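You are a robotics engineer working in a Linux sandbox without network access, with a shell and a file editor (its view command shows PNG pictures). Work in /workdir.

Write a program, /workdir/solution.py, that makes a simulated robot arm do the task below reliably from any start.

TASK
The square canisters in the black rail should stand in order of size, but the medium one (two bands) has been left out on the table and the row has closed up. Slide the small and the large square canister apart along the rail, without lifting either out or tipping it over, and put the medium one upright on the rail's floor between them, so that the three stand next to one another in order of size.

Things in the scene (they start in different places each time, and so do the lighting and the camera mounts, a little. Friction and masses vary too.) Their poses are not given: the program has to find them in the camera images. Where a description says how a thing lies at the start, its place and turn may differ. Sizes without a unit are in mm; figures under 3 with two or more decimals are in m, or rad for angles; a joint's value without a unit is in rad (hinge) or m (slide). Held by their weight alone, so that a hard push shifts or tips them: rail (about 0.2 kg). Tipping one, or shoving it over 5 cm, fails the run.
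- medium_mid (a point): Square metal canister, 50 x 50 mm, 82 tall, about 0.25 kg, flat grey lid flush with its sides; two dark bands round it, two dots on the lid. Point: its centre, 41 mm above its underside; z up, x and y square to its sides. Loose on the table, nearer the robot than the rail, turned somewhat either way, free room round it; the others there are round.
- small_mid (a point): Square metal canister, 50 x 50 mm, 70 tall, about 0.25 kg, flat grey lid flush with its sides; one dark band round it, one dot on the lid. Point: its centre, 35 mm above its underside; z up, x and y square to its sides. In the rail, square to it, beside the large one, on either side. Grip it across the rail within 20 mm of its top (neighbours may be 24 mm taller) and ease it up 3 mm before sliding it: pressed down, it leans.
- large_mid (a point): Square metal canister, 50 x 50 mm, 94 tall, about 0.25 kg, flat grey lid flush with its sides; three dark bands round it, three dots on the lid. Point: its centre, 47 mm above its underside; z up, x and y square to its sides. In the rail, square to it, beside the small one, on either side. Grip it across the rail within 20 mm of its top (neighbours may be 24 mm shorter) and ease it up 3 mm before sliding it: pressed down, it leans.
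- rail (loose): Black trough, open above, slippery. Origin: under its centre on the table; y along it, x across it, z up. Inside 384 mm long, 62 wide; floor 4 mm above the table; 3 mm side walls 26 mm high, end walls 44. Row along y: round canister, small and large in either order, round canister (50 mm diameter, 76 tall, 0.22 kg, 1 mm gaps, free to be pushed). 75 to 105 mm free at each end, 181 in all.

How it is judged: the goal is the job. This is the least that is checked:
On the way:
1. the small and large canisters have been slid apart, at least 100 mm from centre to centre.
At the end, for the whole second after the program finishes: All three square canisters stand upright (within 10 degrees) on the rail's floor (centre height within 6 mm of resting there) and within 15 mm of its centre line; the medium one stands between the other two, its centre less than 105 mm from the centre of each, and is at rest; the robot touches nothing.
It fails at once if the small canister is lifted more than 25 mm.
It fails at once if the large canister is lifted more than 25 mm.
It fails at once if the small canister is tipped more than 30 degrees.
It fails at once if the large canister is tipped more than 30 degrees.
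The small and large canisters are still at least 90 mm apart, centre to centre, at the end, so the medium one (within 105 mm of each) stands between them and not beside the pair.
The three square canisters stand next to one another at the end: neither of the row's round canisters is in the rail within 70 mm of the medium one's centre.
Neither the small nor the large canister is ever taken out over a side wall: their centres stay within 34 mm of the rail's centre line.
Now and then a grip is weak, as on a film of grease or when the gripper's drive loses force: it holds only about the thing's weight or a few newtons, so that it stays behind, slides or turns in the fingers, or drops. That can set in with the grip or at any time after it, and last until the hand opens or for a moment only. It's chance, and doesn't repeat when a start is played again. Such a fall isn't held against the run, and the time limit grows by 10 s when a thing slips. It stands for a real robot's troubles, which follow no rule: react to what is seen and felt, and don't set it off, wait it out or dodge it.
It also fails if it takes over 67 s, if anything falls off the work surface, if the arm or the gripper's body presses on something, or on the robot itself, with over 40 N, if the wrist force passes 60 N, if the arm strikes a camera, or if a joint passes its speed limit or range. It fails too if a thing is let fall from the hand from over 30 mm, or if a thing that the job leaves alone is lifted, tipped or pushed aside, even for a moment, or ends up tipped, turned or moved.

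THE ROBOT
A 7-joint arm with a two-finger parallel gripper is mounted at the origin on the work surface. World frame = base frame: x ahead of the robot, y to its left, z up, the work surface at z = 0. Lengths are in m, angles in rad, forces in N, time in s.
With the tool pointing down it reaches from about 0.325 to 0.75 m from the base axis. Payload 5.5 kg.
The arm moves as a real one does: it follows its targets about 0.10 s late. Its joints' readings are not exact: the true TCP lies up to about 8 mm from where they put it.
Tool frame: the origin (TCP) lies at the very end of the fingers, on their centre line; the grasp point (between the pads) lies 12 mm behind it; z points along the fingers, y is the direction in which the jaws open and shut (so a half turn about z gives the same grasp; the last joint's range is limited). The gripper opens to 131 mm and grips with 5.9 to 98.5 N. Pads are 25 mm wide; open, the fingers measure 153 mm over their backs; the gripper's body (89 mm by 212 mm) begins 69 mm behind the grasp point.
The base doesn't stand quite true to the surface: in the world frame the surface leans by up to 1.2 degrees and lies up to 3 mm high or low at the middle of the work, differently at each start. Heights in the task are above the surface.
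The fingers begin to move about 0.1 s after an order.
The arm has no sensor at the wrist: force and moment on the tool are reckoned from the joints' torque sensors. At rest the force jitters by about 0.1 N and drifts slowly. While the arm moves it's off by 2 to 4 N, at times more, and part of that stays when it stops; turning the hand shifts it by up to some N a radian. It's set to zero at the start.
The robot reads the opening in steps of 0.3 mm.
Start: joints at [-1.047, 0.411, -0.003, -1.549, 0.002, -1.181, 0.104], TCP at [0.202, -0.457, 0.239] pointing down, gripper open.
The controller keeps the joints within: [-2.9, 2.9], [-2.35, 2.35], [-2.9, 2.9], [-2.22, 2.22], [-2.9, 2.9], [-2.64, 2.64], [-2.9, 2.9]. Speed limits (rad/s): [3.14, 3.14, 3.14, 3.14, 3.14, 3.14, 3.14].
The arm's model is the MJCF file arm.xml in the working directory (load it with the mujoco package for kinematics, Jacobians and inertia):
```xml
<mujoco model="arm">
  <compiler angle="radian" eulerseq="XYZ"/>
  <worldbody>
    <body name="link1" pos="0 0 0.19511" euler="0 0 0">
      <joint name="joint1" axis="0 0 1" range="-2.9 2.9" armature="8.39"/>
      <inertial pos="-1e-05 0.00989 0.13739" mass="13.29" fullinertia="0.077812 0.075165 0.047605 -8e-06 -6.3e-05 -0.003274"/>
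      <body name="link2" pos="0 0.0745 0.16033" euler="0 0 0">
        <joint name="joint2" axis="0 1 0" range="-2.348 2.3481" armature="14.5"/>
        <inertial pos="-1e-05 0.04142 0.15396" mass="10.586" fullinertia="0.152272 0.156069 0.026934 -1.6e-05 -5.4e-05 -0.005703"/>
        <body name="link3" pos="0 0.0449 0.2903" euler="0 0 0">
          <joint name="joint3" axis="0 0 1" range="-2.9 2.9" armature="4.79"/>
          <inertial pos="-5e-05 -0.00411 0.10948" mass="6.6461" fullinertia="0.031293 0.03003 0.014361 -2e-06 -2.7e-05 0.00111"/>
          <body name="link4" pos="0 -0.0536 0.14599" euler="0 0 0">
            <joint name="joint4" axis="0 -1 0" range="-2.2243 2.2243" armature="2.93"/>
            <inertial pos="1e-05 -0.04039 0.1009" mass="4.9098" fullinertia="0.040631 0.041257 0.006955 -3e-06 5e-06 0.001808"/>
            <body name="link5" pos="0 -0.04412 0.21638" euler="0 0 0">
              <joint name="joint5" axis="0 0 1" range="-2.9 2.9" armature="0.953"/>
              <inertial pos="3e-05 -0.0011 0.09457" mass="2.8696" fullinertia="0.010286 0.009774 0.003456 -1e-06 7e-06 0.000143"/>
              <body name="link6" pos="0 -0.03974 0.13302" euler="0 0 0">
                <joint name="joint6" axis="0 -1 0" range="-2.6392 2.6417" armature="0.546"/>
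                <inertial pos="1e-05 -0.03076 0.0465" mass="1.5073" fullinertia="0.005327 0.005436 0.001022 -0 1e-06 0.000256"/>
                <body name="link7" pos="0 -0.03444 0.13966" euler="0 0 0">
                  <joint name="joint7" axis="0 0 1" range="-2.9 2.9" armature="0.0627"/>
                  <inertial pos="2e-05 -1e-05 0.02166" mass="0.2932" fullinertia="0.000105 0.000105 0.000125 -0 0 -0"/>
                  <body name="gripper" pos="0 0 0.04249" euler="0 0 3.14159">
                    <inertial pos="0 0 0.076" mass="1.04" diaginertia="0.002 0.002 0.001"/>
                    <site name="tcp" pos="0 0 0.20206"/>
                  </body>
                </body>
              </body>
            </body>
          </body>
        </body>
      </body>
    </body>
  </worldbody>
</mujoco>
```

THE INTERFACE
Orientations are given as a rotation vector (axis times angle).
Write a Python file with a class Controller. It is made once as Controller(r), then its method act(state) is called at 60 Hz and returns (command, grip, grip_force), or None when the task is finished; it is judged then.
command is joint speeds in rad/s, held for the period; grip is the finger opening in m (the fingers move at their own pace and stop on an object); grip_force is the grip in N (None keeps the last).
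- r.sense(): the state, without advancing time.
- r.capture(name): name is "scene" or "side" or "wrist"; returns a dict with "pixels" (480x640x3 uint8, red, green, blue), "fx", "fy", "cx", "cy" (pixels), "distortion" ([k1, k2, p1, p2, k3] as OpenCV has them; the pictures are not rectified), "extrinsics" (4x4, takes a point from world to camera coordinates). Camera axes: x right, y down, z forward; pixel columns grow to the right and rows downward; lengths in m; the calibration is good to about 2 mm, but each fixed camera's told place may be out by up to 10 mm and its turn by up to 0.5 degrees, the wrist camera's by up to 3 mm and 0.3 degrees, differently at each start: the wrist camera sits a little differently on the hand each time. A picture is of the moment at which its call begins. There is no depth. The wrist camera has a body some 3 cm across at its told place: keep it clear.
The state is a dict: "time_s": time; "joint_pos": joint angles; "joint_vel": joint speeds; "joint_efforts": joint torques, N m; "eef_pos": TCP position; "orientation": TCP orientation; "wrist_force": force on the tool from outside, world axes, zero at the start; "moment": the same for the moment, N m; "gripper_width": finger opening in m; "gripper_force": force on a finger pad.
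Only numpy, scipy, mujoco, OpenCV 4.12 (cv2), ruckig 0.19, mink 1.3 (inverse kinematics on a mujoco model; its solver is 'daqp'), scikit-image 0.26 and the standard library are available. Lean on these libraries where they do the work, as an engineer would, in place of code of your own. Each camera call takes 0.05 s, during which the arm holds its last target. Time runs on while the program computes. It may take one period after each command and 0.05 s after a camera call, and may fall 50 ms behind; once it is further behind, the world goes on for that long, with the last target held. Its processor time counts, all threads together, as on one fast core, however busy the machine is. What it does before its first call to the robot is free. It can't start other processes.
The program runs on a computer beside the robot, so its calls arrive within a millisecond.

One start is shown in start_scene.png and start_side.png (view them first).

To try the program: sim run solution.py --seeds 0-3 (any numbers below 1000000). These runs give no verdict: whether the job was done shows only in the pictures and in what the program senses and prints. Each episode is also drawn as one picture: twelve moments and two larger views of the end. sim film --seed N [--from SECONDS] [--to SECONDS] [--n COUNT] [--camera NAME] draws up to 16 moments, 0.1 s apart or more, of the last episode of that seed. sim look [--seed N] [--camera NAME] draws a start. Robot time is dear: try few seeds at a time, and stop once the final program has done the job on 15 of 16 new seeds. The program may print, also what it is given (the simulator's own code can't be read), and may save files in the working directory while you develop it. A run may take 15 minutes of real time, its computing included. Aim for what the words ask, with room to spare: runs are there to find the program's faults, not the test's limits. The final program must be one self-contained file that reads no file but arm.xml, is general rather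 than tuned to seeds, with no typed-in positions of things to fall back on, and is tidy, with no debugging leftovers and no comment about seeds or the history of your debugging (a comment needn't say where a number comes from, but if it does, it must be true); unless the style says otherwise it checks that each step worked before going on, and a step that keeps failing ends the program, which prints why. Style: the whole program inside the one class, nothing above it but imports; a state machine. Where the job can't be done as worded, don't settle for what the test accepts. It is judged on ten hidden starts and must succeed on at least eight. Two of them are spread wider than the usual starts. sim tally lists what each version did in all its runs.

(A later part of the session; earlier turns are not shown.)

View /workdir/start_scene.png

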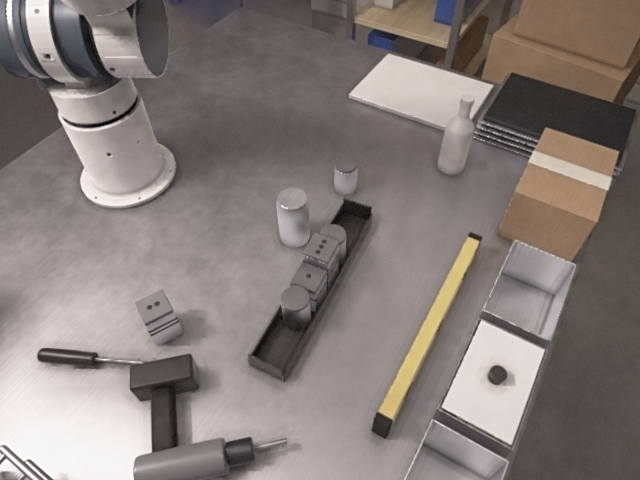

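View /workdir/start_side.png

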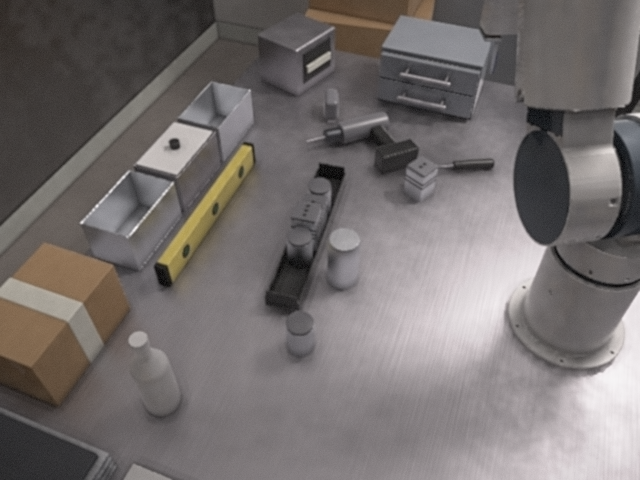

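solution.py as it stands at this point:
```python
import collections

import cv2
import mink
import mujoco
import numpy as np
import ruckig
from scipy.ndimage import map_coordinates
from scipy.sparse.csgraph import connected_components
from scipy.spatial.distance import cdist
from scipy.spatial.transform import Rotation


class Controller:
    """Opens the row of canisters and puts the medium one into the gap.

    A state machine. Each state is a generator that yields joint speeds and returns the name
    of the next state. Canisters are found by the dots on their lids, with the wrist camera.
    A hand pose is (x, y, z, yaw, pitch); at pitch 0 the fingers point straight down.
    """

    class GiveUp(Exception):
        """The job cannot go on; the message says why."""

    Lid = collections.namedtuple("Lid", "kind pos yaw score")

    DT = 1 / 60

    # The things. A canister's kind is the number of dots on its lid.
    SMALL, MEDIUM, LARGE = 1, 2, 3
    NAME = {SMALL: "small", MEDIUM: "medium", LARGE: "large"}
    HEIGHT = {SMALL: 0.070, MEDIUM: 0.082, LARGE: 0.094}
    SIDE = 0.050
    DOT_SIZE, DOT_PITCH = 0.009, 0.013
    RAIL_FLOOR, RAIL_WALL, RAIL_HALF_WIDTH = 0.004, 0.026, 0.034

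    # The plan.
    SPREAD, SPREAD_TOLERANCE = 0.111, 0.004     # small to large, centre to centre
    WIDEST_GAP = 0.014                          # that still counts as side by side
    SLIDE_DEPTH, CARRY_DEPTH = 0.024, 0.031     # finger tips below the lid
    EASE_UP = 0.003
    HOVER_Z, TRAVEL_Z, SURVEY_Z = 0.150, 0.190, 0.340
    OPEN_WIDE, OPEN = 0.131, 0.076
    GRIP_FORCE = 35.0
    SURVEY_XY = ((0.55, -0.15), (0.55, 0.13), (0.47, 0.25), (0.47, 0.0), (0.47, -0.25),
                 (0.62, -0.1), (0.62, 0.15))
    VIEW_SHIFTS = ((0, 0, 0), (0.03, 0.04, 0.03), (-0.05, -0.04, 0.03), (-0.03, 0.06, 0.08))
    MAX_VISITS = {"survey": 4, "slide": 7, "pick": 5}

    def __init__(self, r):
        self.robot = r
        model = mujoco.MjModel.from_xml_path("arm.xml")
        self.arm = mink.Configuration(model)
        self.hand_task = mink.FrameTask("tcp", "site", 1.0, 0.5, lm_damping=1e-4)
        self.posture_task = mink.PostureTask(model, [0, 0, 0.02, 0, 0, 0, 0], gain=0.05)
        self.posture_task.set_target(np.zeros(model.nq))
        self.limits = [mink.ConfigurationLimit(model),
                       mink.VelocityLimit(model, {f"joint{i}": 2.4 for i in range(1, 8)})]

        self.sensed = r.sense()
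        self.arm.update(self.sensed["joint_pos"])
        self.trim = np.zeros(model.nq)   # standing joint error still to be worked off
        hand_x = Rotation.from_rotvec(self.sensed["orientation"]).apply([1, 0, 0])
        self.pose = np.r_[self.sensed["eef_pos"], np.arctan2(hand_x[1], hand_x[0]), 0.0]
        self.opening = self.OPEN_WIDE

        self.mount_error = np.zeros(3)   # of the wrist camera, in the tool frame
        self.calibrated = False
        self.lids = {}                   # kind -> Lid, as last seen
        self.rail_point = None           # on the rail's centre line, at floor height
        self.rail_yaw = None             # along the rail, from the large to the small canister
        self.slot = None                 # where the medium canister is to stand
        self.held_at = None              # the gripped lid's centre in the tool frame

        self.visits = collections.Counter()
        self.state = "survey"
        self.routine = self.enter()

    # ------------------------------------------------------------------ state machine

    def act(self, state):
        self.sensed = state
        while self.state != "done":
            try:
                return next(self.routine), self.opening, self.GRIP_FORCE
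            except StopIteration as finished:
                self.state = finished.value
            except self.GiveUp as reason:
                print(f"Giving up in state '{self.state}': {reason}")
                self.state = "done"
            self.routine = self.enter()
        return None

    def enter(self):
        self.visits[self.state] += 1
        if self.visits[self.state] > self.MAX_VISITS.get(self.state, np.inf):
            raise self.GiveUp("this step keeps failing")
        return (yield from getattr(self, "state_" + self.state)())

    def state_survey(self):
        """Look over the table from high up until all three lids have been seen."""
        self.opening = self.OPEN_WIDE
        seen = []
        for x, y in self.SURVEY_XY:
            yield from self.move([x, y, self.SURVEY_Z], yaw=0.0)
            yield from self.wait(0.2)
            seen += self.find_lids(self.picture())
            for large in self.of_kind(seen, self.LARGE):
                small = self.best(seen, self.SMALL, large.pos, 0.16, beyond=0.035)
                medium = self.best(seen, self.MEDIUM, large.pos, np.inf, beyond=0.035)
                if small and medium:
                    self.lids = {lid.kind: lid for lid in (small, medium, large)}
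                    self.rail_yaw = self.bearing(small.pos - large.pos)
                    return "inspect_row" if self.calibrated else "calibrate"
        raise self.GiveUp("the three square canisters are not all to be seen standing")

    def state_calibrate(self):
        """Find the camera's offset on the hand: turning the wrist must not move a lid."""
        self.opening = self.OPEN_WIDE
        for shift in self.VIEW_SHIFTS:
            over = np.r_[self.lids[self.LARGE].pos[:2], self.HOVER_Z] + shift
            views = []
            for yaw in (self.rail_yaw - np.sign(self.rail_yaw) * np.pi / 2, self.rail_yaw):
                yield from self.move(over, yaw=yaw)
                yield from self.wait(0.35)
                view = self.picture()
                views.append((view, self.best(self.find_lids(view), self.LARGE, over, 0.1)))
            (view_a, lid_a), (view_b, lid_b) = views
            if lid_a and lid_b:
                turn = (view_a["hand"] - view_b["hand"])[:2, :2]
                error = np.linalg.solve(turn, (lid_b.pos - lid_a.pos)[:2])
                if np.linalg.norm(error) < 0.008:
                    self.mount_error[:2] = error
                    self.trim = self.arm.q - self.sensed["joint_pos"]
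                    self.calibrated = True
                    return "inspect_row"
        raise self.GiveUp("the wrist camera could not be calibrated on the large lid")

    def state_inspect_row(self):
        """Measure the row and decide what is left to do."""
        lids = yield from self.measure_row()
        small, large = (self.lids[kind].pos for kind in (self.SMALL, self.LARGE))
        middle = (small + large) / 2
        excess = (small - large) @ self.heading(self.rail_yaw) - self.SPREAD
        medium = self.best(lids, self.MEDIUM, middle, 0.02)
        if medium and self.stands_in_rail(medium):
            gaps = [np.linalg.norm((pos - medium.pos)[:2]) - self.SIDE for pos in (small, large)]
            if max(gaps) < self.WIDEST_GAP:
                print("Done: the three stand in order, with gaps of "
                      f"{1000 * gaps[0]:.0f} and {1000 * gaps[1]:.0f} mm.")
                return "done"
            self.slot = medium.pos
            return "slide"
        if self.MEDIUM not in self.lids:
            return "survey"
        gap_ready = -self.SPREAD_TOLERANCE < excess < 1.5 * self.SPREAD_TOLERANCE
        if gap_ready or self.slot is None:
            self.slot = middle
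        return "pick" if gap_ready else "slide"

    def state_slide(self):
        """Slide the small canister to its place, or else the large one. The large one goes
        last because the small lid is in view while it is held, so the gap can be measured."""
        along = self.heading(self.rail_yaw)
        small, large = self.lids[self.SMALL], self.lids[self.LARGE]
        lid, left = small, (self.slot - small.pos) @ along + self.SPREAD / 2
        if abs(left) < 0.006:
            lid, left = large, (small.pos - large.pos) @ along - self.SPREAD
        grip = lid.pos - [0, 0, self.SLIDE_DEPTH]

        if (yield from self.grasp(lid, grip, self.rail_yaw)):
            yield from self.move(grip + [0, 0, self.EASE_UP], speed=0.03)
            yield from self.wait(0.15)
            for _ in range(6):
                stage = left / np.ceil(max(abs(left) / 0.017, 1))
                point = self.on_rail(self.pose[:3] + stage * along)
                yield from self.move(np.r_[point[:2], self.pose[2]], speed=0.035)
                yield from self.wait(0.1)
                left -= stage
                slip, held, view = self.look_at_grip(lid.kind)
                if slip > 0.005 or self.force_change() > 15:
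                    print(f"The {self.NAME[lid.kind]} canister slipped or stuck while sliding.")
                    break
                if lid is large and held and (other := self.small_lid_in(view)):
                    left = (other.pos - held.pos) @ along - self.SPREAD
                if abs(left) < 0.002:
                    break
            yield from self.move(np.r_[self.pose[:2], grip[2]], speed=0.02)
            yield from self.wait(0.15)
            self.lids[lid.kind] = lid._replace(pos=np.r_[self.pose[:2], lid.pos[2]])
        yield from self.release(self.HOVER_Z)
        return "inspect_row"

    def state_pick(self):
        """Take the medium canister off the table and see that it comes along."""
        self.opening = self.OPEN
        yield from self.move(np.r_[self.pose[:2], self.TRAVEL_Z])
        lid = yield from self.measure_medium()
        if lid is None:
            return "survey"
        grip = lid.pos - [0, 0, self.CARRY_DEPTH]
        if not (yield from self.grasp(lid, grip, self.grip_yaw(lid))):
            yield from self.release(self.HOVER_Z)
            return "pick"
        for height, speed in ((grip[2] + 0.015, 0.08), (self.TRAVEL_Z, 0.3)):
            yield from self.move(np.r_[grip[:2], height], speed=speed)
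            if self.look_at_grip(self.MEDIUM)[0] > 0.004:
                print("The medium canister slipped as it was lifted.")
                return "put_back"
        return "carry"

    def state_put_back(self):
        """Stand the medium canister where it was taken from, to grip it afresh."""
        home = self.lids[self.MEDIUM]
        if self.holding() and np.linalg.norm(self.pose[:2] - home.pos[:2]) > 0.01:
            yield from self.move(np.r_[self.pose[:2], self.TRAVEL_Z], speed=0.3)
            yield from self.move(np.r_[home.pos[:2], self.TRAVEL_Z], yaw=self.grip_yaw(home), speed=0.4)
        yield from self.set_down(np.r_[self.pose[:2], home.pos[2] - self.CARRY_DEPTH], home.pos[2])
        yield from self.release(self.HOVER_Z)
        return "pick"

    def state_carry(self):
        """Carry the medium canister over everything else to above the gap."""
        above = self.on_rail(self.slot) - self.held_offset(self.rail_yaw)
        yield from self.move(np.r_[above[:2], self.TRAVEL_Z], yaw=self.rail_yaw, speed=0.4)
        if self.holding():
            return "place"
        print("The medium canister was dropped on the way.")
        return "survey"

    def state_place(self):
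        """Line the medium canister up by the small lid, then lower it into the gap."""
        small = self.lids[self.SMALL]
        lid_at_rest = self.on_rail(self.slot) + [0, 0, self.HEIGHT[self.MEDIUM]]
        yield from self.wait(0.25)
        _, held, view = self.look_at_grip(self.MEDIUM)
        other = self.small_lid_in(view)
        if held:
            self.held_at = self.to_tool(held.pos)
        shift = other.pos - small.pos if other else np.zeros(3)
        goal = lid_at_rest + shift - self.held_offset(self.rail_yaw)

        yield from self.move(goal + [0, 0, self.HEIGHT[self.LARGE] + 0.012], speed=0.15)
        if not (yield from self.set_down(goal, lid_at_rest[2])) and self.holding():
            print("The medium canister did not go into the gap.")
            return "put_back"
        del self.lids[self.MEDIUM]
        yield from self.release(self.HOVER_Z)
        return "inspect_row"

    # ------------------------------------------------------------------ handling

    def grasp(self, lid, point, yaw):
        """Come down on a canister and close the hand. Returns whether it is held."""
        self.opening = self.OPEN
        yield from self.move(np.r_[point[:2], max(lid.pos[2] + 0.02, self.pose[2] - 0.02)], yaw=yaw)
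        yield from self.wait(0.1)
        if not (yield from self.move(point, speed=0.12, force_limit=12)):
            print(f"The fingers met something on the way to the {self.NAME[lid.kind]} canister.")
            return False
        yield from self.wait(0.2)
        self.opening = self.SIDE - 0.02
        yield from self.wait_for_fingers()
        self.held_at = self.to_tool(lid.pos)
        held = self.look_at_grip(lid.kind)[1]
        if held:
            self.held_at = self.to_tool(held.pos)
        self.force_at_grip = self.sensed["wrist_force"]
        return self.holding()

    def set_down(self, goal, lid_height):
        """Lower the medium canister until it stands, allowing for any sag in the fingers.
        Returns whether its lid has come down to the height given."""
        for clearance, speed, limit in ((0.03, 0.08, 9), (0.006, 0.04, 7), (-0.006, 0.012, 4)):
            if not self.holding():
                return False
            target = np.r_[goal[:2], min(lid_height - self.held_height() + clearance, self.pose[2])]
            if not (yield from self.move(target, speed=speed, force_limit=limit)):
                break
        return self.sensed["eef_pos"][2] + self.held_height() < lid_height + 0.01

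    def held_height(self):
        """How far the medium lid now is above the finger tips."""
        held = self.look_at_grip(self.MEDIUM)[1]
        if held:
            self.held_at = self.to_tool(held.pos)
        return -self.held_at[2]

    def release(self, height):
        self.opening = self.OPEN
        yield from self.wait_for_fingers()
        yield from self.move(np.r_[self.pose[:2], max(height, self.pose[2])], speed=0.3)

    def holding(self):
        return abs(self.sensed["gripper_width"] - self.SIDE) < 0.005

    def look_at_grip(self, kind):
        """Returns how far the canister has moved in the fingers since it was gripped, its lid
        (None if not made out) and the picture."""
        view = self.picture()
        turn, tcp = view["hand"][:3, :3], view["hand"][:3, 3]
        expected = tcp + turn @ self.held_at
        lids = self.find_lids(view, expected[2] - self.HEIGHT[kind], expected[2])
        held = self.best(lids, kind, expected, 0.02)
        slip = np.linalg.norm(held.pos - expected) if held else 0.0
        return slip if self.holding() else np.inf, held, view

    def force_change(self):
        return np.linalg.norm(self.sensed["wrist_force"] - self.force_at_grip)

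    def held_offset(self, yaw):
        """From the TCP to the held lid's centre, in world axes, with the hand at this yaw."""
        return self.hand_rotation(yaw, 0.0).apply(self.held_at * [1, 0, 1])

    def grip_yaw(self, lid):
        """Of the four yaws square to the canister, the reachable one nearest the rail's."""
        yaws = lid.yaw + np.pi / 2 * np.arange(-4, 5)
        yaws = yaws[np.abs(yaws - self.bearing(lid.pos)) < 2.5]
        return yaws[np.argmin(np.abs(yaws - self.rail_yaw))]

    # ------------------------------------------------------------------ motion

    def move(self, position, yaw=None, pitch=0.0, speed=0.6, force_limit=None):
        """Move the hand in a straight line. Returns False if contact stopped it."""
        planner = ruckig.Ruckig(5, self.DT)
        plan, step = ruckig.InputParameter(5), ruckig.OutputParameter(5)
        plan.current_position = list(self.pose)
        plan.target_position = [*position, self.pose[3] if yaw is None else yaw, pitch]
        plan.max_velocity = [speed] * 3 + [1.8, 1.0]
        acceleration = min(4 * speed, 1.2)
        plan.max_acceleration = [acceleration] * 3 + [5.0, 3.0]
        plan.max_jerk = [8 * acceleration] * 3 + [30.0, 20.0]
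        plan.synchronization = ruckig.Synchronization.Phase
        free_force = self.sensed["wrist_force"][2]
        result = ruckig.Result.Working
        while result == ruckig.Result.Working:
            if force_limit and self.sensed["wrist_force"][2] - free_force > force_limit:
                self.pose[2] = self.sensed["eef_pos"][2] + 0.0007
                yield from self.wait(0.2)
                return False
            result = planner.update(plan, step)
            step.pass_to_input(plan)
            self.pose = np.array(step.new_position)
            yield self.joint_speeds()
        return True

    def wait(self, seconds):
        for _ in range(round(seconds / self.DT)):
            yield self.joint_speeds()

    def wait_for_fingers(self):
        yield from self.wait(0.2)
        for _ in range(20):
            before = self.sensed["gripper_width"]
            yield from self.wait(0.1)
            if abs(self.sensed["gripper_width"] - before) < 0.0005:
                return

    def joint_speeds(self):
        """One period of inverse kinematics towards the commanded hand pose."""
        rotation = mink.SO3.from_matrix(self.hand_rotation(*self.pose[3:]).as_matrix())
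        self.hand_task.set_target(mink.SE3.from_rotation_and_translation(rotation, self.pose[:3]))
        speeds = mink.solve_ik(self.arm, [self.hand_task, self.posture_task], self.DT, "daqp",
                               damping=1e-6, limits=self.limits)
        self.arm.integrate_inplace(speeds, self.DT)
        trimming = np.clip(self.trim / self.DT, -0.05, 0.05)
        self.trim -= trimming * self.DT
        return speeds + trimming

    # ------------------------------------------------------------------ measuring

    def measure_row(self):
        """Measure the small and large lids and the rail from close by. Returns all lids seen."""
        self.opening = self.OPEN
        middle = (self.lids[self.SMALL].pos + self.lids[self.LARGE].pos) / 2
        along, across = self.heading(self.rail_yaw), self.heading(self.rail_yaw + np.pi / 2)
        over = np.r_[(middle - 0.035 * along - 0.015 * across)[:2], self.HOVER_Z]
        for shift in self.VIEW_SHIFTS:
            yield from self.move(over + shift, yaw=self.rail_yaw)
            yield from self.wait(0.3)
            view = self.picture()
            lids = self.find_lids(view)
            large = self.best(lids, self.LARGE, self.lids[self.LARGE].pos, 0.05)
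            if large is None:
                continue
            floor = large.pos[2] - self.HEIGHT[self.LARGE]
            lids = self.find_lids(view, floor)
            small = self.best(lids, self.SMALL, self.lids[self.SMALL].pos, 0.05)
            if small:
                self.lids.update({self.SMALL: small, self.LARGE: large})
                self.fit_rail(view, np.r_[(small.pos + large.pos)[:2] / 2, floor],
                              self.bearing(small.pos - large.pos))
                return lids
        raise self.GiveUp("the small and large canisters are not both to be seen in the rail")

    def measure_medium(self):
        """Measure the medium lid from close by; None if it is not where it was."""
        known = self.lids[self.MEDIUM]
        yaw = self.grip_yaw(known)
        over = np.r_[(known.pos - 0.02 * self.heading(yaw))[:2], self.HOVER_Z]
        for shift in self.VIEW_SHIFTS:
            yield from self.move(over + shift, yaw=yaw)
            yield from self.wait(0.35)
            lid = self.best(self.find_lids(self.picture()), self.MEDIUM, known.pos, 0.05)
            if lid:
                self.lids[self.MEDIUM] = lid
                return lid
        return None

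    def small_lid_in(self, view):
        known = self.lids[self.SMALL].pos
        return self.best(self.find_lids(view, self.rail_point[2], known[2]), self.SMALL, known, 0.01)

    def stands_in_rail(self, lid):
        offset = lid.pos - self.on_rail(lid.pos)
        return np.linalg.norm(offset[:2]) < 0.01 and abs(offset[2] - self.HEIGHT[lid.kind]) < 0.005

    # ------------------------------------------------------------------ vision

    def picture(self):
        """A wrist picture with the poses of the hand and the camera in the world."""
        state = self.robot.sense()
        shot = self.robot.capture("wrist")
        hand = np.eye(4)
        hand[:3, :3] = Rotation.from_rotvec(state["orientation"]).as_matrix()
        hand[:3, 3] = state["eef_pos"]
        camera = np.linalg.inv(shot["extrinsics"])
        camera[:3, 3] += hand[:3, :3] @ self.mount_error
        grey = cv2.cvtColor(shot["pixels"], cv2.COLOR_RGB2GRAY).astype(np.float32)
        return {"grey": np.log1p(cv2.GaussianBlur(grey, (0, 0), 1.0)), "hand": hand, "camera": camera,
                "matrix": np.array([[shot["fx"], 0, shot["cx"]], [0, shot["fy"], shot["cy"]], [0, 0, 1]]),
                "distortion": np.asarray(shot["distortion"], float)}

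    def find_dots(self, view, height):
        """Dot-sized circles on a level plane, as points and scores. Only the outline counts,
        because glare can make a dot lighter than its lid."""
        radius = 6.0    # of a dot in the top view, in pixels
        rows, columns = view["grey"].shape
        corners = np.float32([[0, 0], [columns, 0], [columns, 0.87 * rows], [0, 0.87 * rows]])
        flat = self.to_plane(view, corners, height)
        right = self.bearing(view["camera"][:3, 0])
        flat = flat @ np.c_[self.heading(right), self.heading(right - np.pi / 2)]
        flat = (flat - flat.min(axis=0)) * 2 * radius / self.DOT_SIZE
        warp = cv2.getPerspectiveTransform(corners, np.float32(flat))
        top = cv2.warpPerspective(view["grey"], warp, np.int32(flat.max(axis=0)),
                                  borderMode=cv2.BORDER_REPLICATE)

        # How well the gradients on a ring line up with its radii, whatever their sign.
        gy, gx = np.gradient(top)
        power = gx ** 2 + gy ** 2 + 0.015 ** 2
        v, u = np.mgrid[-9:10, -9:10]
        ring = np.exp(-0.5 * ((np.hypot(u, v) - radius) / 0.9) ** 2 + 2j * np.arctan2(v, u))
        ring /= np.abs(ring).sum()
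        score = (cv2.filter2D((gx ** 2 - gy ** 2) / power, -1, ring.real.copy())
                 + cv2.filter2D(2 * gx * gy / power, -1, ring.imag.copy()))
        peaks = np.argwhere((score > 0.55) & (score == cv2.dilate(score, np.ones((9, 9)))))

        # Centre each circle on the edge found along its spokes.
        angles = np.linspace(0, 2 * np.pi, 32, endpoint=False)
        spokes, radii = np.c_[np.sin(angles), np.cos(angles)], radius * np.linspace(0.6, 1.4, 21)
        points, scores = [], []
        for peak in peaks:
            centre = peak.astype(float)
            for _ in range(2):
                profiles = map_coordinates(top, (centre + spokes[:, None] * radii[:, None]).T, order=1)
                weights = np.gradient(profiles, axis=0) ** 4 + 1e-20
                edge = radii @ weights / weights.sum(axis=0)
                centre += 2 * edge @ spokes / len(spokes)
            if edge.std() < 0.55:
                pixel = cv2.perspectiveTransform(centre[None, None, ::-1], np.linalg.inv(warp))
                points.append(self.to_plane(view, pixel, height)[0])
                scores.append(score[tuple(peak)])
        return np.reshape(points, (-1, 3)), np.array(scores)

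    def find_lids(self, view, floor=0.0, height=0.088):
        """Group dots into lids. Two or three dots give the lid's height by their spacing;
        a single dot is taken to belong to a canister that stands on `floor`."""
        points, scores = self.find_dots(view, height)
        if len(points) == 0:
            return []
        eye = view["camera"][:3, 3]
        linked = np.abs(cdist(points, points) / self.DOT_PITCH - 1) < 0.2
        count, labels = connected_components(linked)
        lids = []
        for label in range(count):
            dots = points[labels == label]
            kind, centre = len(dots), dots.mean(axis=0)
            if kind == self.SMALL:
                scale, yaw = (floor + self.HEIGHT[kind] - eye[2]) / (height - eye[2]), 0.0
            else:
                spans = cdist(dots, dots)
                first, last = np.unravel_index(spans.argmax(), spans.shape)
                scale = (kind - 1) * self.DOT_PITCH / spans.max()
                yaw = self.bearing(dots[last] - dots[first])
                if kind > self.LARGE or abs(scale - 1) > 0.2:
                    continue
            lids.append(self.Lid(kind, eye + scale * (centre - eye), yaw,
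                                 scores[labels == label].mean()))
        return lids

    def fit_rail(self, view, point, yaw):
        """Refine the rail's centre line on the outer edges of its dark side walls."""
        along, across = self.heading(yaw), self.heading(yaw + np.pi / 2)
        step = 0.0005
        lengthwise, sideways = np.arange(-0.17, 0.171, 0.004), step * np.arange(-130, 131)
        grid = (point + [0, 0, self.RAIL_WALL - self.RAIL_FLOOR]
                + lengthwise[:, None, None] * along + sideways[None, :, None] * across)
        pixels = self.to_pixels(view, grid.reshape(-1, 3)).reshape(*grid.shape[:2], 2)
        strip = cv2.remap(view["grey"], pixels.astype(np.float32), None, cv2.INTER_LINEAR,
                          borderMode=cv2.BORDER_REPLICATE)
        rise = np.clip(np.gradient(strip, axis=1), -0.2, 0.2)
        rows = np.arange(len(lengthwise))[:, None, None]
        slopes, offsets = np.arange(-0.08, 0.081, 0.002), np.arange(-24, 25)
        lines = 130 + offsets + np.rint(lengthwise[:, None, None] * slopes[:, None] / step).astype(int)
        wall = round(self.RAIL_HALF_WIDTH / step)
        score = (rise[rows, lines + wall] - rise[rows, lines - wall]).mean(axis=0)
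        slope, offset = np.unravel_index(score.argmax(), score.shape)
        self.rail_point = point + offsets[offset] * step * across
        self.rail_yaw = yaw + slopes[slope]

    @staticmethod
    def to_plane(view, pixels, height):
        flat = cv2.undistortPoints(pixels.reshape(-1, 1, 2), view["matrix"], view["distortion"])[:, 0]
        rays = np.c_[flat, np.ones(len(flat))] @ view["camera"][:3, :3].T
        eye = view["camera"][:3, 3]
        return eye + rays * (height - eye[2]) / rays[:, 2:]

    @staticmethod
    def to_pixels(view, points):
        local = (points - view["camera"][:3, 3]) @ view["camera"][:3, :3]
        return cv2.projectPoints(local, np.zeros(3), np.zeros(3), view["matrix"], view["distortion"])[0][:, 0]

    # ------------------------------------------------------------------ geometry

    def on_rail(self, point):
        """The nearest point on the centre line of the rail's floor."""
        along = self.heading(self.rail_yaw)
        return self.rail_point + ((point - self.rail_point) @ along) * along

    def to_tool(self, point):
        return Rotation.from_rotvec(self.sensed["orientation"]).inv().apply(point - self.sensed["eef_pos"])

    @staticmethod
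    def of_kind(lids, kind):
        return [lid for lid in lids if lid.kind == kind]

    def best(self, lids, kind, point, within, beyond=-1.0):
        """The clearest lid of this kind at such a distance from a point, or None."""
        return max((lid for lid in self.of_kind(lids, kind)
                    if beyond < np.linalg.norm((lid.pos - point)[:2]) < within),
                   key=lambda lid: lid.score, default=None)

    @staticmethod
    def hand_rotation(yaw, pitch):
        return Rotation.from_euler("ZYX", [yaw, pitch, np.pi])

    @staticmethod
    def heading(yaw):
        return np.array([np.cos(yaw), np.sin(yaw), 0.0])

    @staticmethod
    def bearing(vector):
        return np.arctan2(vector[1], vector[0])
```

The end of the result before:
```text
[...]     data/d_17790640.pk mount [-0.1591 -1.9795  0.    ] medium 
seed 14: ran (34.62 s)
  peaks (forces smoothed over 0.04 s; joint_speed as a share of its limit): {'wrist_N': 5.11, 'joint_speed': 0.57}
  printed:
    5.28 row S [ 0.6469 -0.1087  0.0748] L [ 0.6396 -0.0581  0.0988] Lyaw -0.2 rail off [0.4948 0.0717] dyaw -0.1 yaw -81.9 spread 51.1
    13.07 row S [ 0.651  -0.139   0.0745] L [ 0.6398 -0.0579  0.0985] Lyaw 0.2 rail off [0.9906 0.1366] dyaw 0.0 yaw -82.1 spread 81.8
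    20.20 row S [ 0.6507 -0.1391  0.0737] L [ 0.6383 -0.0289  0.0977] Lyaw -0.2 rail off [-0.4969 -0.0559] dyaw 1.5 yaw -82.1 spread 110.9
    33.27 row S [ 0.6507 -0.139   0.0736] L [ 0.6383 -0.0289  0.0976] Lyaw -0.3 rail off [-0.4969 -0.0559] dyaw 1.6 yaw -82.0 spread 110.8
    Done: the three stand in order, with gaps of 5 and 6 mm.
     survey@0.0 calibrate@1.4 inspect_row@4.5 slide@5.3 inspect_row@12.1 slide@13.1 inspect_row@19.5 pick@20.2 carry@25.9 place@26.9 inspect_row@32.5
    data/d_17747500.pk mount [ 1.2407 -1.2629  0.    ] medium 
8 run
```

```bash
cd /workdir; python - <<'E'
import pickle,cv2,numpy as np
I=[]
def add(f,ts):
    L,P=pickle.load(open(f,'rb'))
    for t in ts:
        p=min(P,key=lambda p:abs(p[0]-t)); g=p[2]['grey'].copy(); cv2.putText(g,f'{p[0]:.1f} {p[1]}',(10,460),0,1,255,2); I.append(g)
add('data/d_17751383.pk',[1.4,2.7,3.8]);add('data/d_17790640.pk',[18.1,26.38,27.22]);add('data/d_17641145.pk',[13.2,20.3,33.8])
cv2.imwrite('m0.png',np.vstack([np.hstack(I[i:i+3]) for i in (0,3,6)]))
E
```

View /workdir/m0.png

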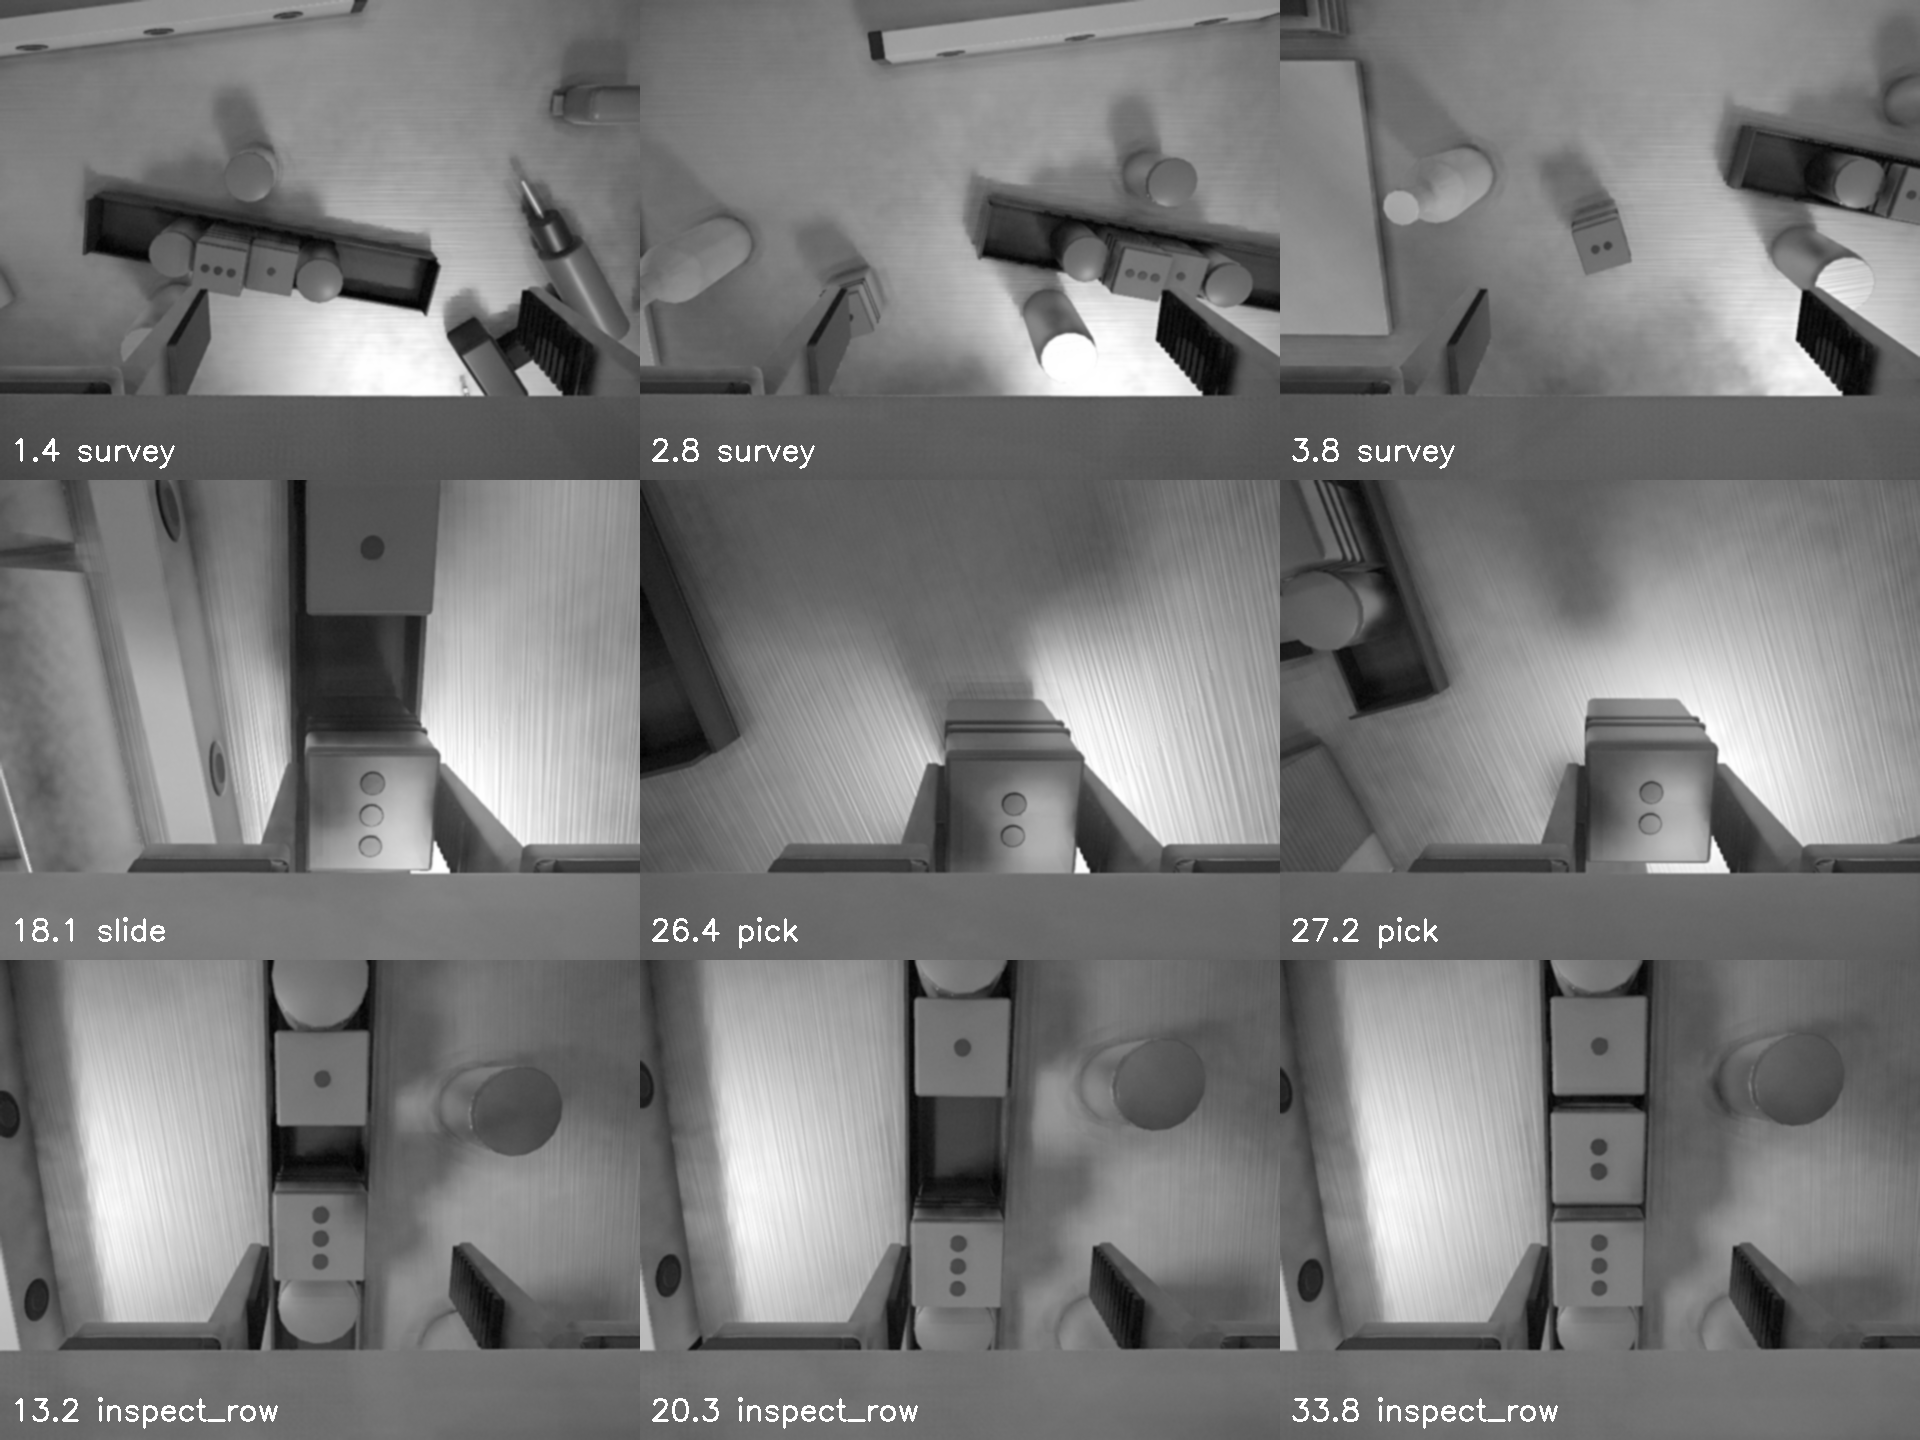

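```bash
cd /workdir; cat > v4.py <<'E'
import pickle,glob,cv2,numpy as np
from solution import Controller as C
np.set_printoptions(precision=3,suppress=True,linewidth=200)
c=C.__new__(C); crops=[]
for f in sorted(glob.glob('data/d_*')):
    L,P=pickle.load(open(f,'rb'))
    for i,(t,s,v) in enumerate(P):
        g=v['grey']; v['grey']=np.log1p(g.astype(np.float32)+.5)
        if v['hand'][2,3]<.14 or s in('place','put_back') or (s=='pick' and v['hand'][2,3]>.16): continue
        l=c.find_lids(v,0.002)
        if s=='survey': print(f[-11:],i,[(x.kind,round(float(x.score),2),x.pos.round(3).tolist()) for x in l])
        for x in l:
            if x.score<.8:
                u,w=c.to_pixels(v,x.pos[None])[0]; im=cv2.resize(cv2.getRectSubPix(g,(70,70),(u,w)),(140,140)); cv2.putText(im,'%d %.2f %s'%(x.kind,x.score,s[:4]),(2,14),0,.5,255,1); crops.append(im)
print(len(crops))
while len(crops)%10: crops.append(crops[0]*0)
cv2.imwrite('m0.png',np.vstack([np.hstack(crops[i:i+10]) for i in range(0,len(crops),10)]))
P=pickle.load(open('data/d_17751383.pk','rb'))[1]
def tri(vs,uvs):
    A=np.zeros((3,3));b=np.zeros(3)
    for v,uv in zip(vs,uvs):
        o=v['camera'][:3,3];d=c.to_plane(v,np.array([uv],float),0)[0]-o;d/=np.linalg.norm(d);M=np.eye(3)-np.outer(d,d);A+=M;b+=M@o
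    return np.linalg.solve(A,b)
print('tall',tri([P[1][2],P[2][2]],[(429,357),(565,284)]))
v=P[2][2]; print('bottle base',c.to_plane(v,np.array([[186.,174]]),0),[c.to_plane(v,np.array([[121.,207]]),z)[0] for z in (.16,.18,.2,.22)])
E
python v4.py
```

View /workdir/m0.png

```text
17169705.pk 0 [(1, 0.94, [0.528, 0.113, 0.072]), (1, 0.65, [0.517, 0.064, 0.072]), (1, 0.94, [0.515, 0.166, 0.072])]
17169705.pk 1 [(1, 0.93, [0.525, 0.112, 0.072]), (3, 0.94, [0.516, 0.162, 0.097]), (2, 0.78, [0.364, 0.23, 0.086])]
17202009.pk 0 [(1, 0.96, [0.606, -0.057, 0.072]), (3, 0.96, [0.598, -0.107, 0.093]), (2, 0.93, [0.537, 0.097, 0.087]), (1, 0.57, [0.329, -0.284, 0.072])]
17416150.pk 0 [(3, 0.96, [0.685, 0.101, 0.095]), (1, 0.95, [0.677, 0.051, 0.072]), (2, 0.94, [0.474, -0.307, 0.083])]
17416756.pk 0 [(1, 0.94, [0.626, -0.001, 0.072]), (3, 0.96, [0.621, -0.052, 0.094]), (2, 0.93, [0.548, -0.282, 0.07]), (1, 0.79, [0.438, 0.058, 0.072])]
17418103.pk 0 [(2, 0.95, [0.559, -0.278, 0.079]), (1, 0.92, [0.547, 0.085, 0.072]), (3, 0.96, [0.546, 0.03, 0.103])]
17418779.pk 0 [(1, 0.94, [0.563, -0.006, 0.072]), (3, 0.96, [0.564, -0.058, 0.099]), (2, 0.95, [0.45, 0.08, 0.085]), (1, 0.71, [0.344, 0.098, 0.072])]
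17641145.pk 0 [(2, 0.96, [0.51, -0.228, 0.078]), (3, 0.95, [0.517, 0.096, 0.106]), (1, 0.95, [0.509, 0.05, 0.072])]
17643392.pk 0 [(3, 0.96, [0.592, -0.017, 0.097]), (1, 0.96, [0.586, 0.034, 0.072]), (2, 0.97, [0.488, -0.042, 0.085]), (1, 0.55, [0.446, -0.211, 0.072])]
17644843.pk 0 [(3, 0.96, [0.645, -0.043, 0.095]), (1, 0.95, [0.638, -0.094, 0.072]), (2, 0.93, [0.566, 0.073, 0.083]), (1, 0.56, [0.384, 0.029, 0.072])]
17651164.pk 0 [(3, 0.96, [0.649, -0.089, 0.094]), (1, 0.92, [0.643, -0.039, 0.072]), (1, 0.83, [0.456, 0.045, 0.072])]
17651164.pk 1 [(3, 0.94, [0.645, -0.088, 0.096]), (1, 0.96, [0.639, -0.038, 0.072]), (2, 0.9, [0.504, 0.24, 0.071])]
17740599.pk 0 [(3, 0.93, [0.65, 0.088, 0.102]), (1, 0.97, [0.644, 0.039, 0.072]), (2, 0.96, [0.547, 0.149, 0.081])]
17747500.pk 0 [(1, 0.94, [0.648, -0.109, 0.072]), (3, 0.95, [0.64, -0.059, 0.099]), (2, 0.96, [0.438, -0.32, 0.082])]
17751383.pk 0 [(3, 0.96, [0.48, -0.039, 0.092]), (1, 0.92, [0.472, -0.09, 0.072]), (1, 0.7, [0.448, -0.149, 0.072])]
17751383.pk 1 [(3, 0.91, [0.476, -0.04, 0.092]), (1, 0.68, [0.471, 0.009, 0.072]), (1, 0.93, [0.468, -0.088, 0.072])]
17751383.pk 2 [(1, 0.95, [0.474, -0.042, 0.072]), (2, 0.95, [0.42, 0.263, 0.076])]
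17790640.pk 0 [(3, 0.85, [0.686, 0.096, 0.099]), (1, 0.91, [0.682, 0.046, 0.072]), (1, 0.81, [0.666, 0.012, 0.072])]
17790640.pk 1 [(3, 0.97, [0.683, 0.097, 0.097]), (1, 0.95, [0.677, 0.046, 0.072]), (2, 0.86, [0.532, 0.306, 0.084]), (1, 0.58, [0.349, 0.376, 0.072])]
26
tall [0.394 0.031 0.108]
bottle base [[0.483 0.415 0.   ]] [array([0.478, 0.425, 0.16 ]), array([0.482, 0.417, 0.18 ]), array([0.486, 0.409, 0.2  ]), array([0.49, 0.4 , 0.22])]
```

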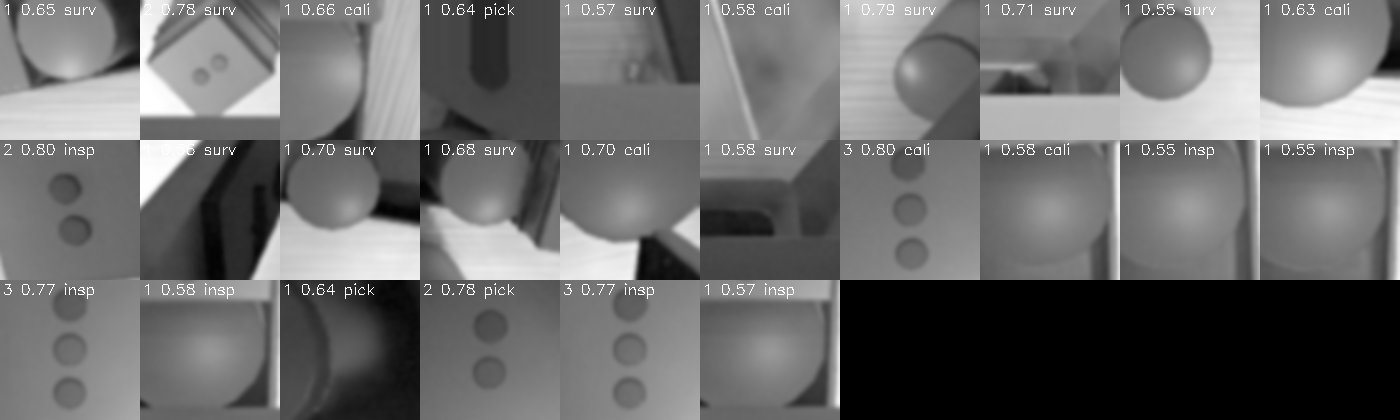

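```bash
cd /workdir; cat > v5.py <<'E'
import pickle,glob,cv2,numpy as np
src=open('solution.py').read().replace("            if edge.std() < 0.55:\n","""            g=np.abs(np.gradient(profiles,axis=0)).mean(axis=1)
            if True:
                REC.append((score[tuple(peak)],edge.std(),g.max()/max(g[0],g[-1]),2*g.max()/(g[0]+g[-1])))
""")
REC=[];ns={'REC':REC};exec(src,ns);C=ns['Controller']
c=C.__new__(C); out=[]
for f in sorted(glob.glob('data/d_*')):
    L,P=pickle.load(open(f,'rb'))
    for i,(t,s,v) in enumerate(P):
        g=v['grey']; v['grey']=np.log1p(g.astype(np.float32)+.5)
        h=.088
        if v['hand'][2,3]<.14 or s in('place','put_back') or (s=='pick' and v['hand'][2,3]>.16): h=v['hand'][2,3]+(.024 if s=='slide' else .031)
        REC.clear(); p,_=c.find_dots(v,h)
        for x,r in zip(p,REC):
            u,w=c.to_pixels(v,x[None])[0]; k=int(3*.009*468/(v['camera'][2,3]-h))
            im=cv2.resize(cv2.getRectSubPix(g,(k,k),(u,w)),(90,90)); cv2.putText(im,'%.2f %.2f'%r[:2],(2,12),0,.4,255,1);cv2.putText(im,'%.1f %.1f'%r[2:],(2,85),0,.4,255,1); out.append((r,im))
out.sort(key=lambda o:o[0][3]); R=np.array([o[0] for o in out]); print(len(out),np.histogram(R[:,3],[1,1.5,2,2.5,3,3.5,4,5,6,8,100]))
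sel=[o for o in out if o[0][1]<.7 and (o[0][0]<.85 or o[0][3]<3)]; print(len(sel))
crops=[o[1] for o in sel[:240]]
while len(crops)%20: crops.append(crops[0]*0)
cv2.imwrite('m0.png',np.vstack([np.hstack(crops[i:i+20]) for i in range(0,len(crops),20)]))
E
python v5.py
```

View /workdir/m0.png

```text
1121 (array([ 28,  32,  18,  38,  40,  37,  22,  16,  37, 853]), array([  1. ,   1.5,   2. ,   2.5,   3. ,   3.5,   4. ,   5. ,   6. ,
         8. , 100. ]))
503
```

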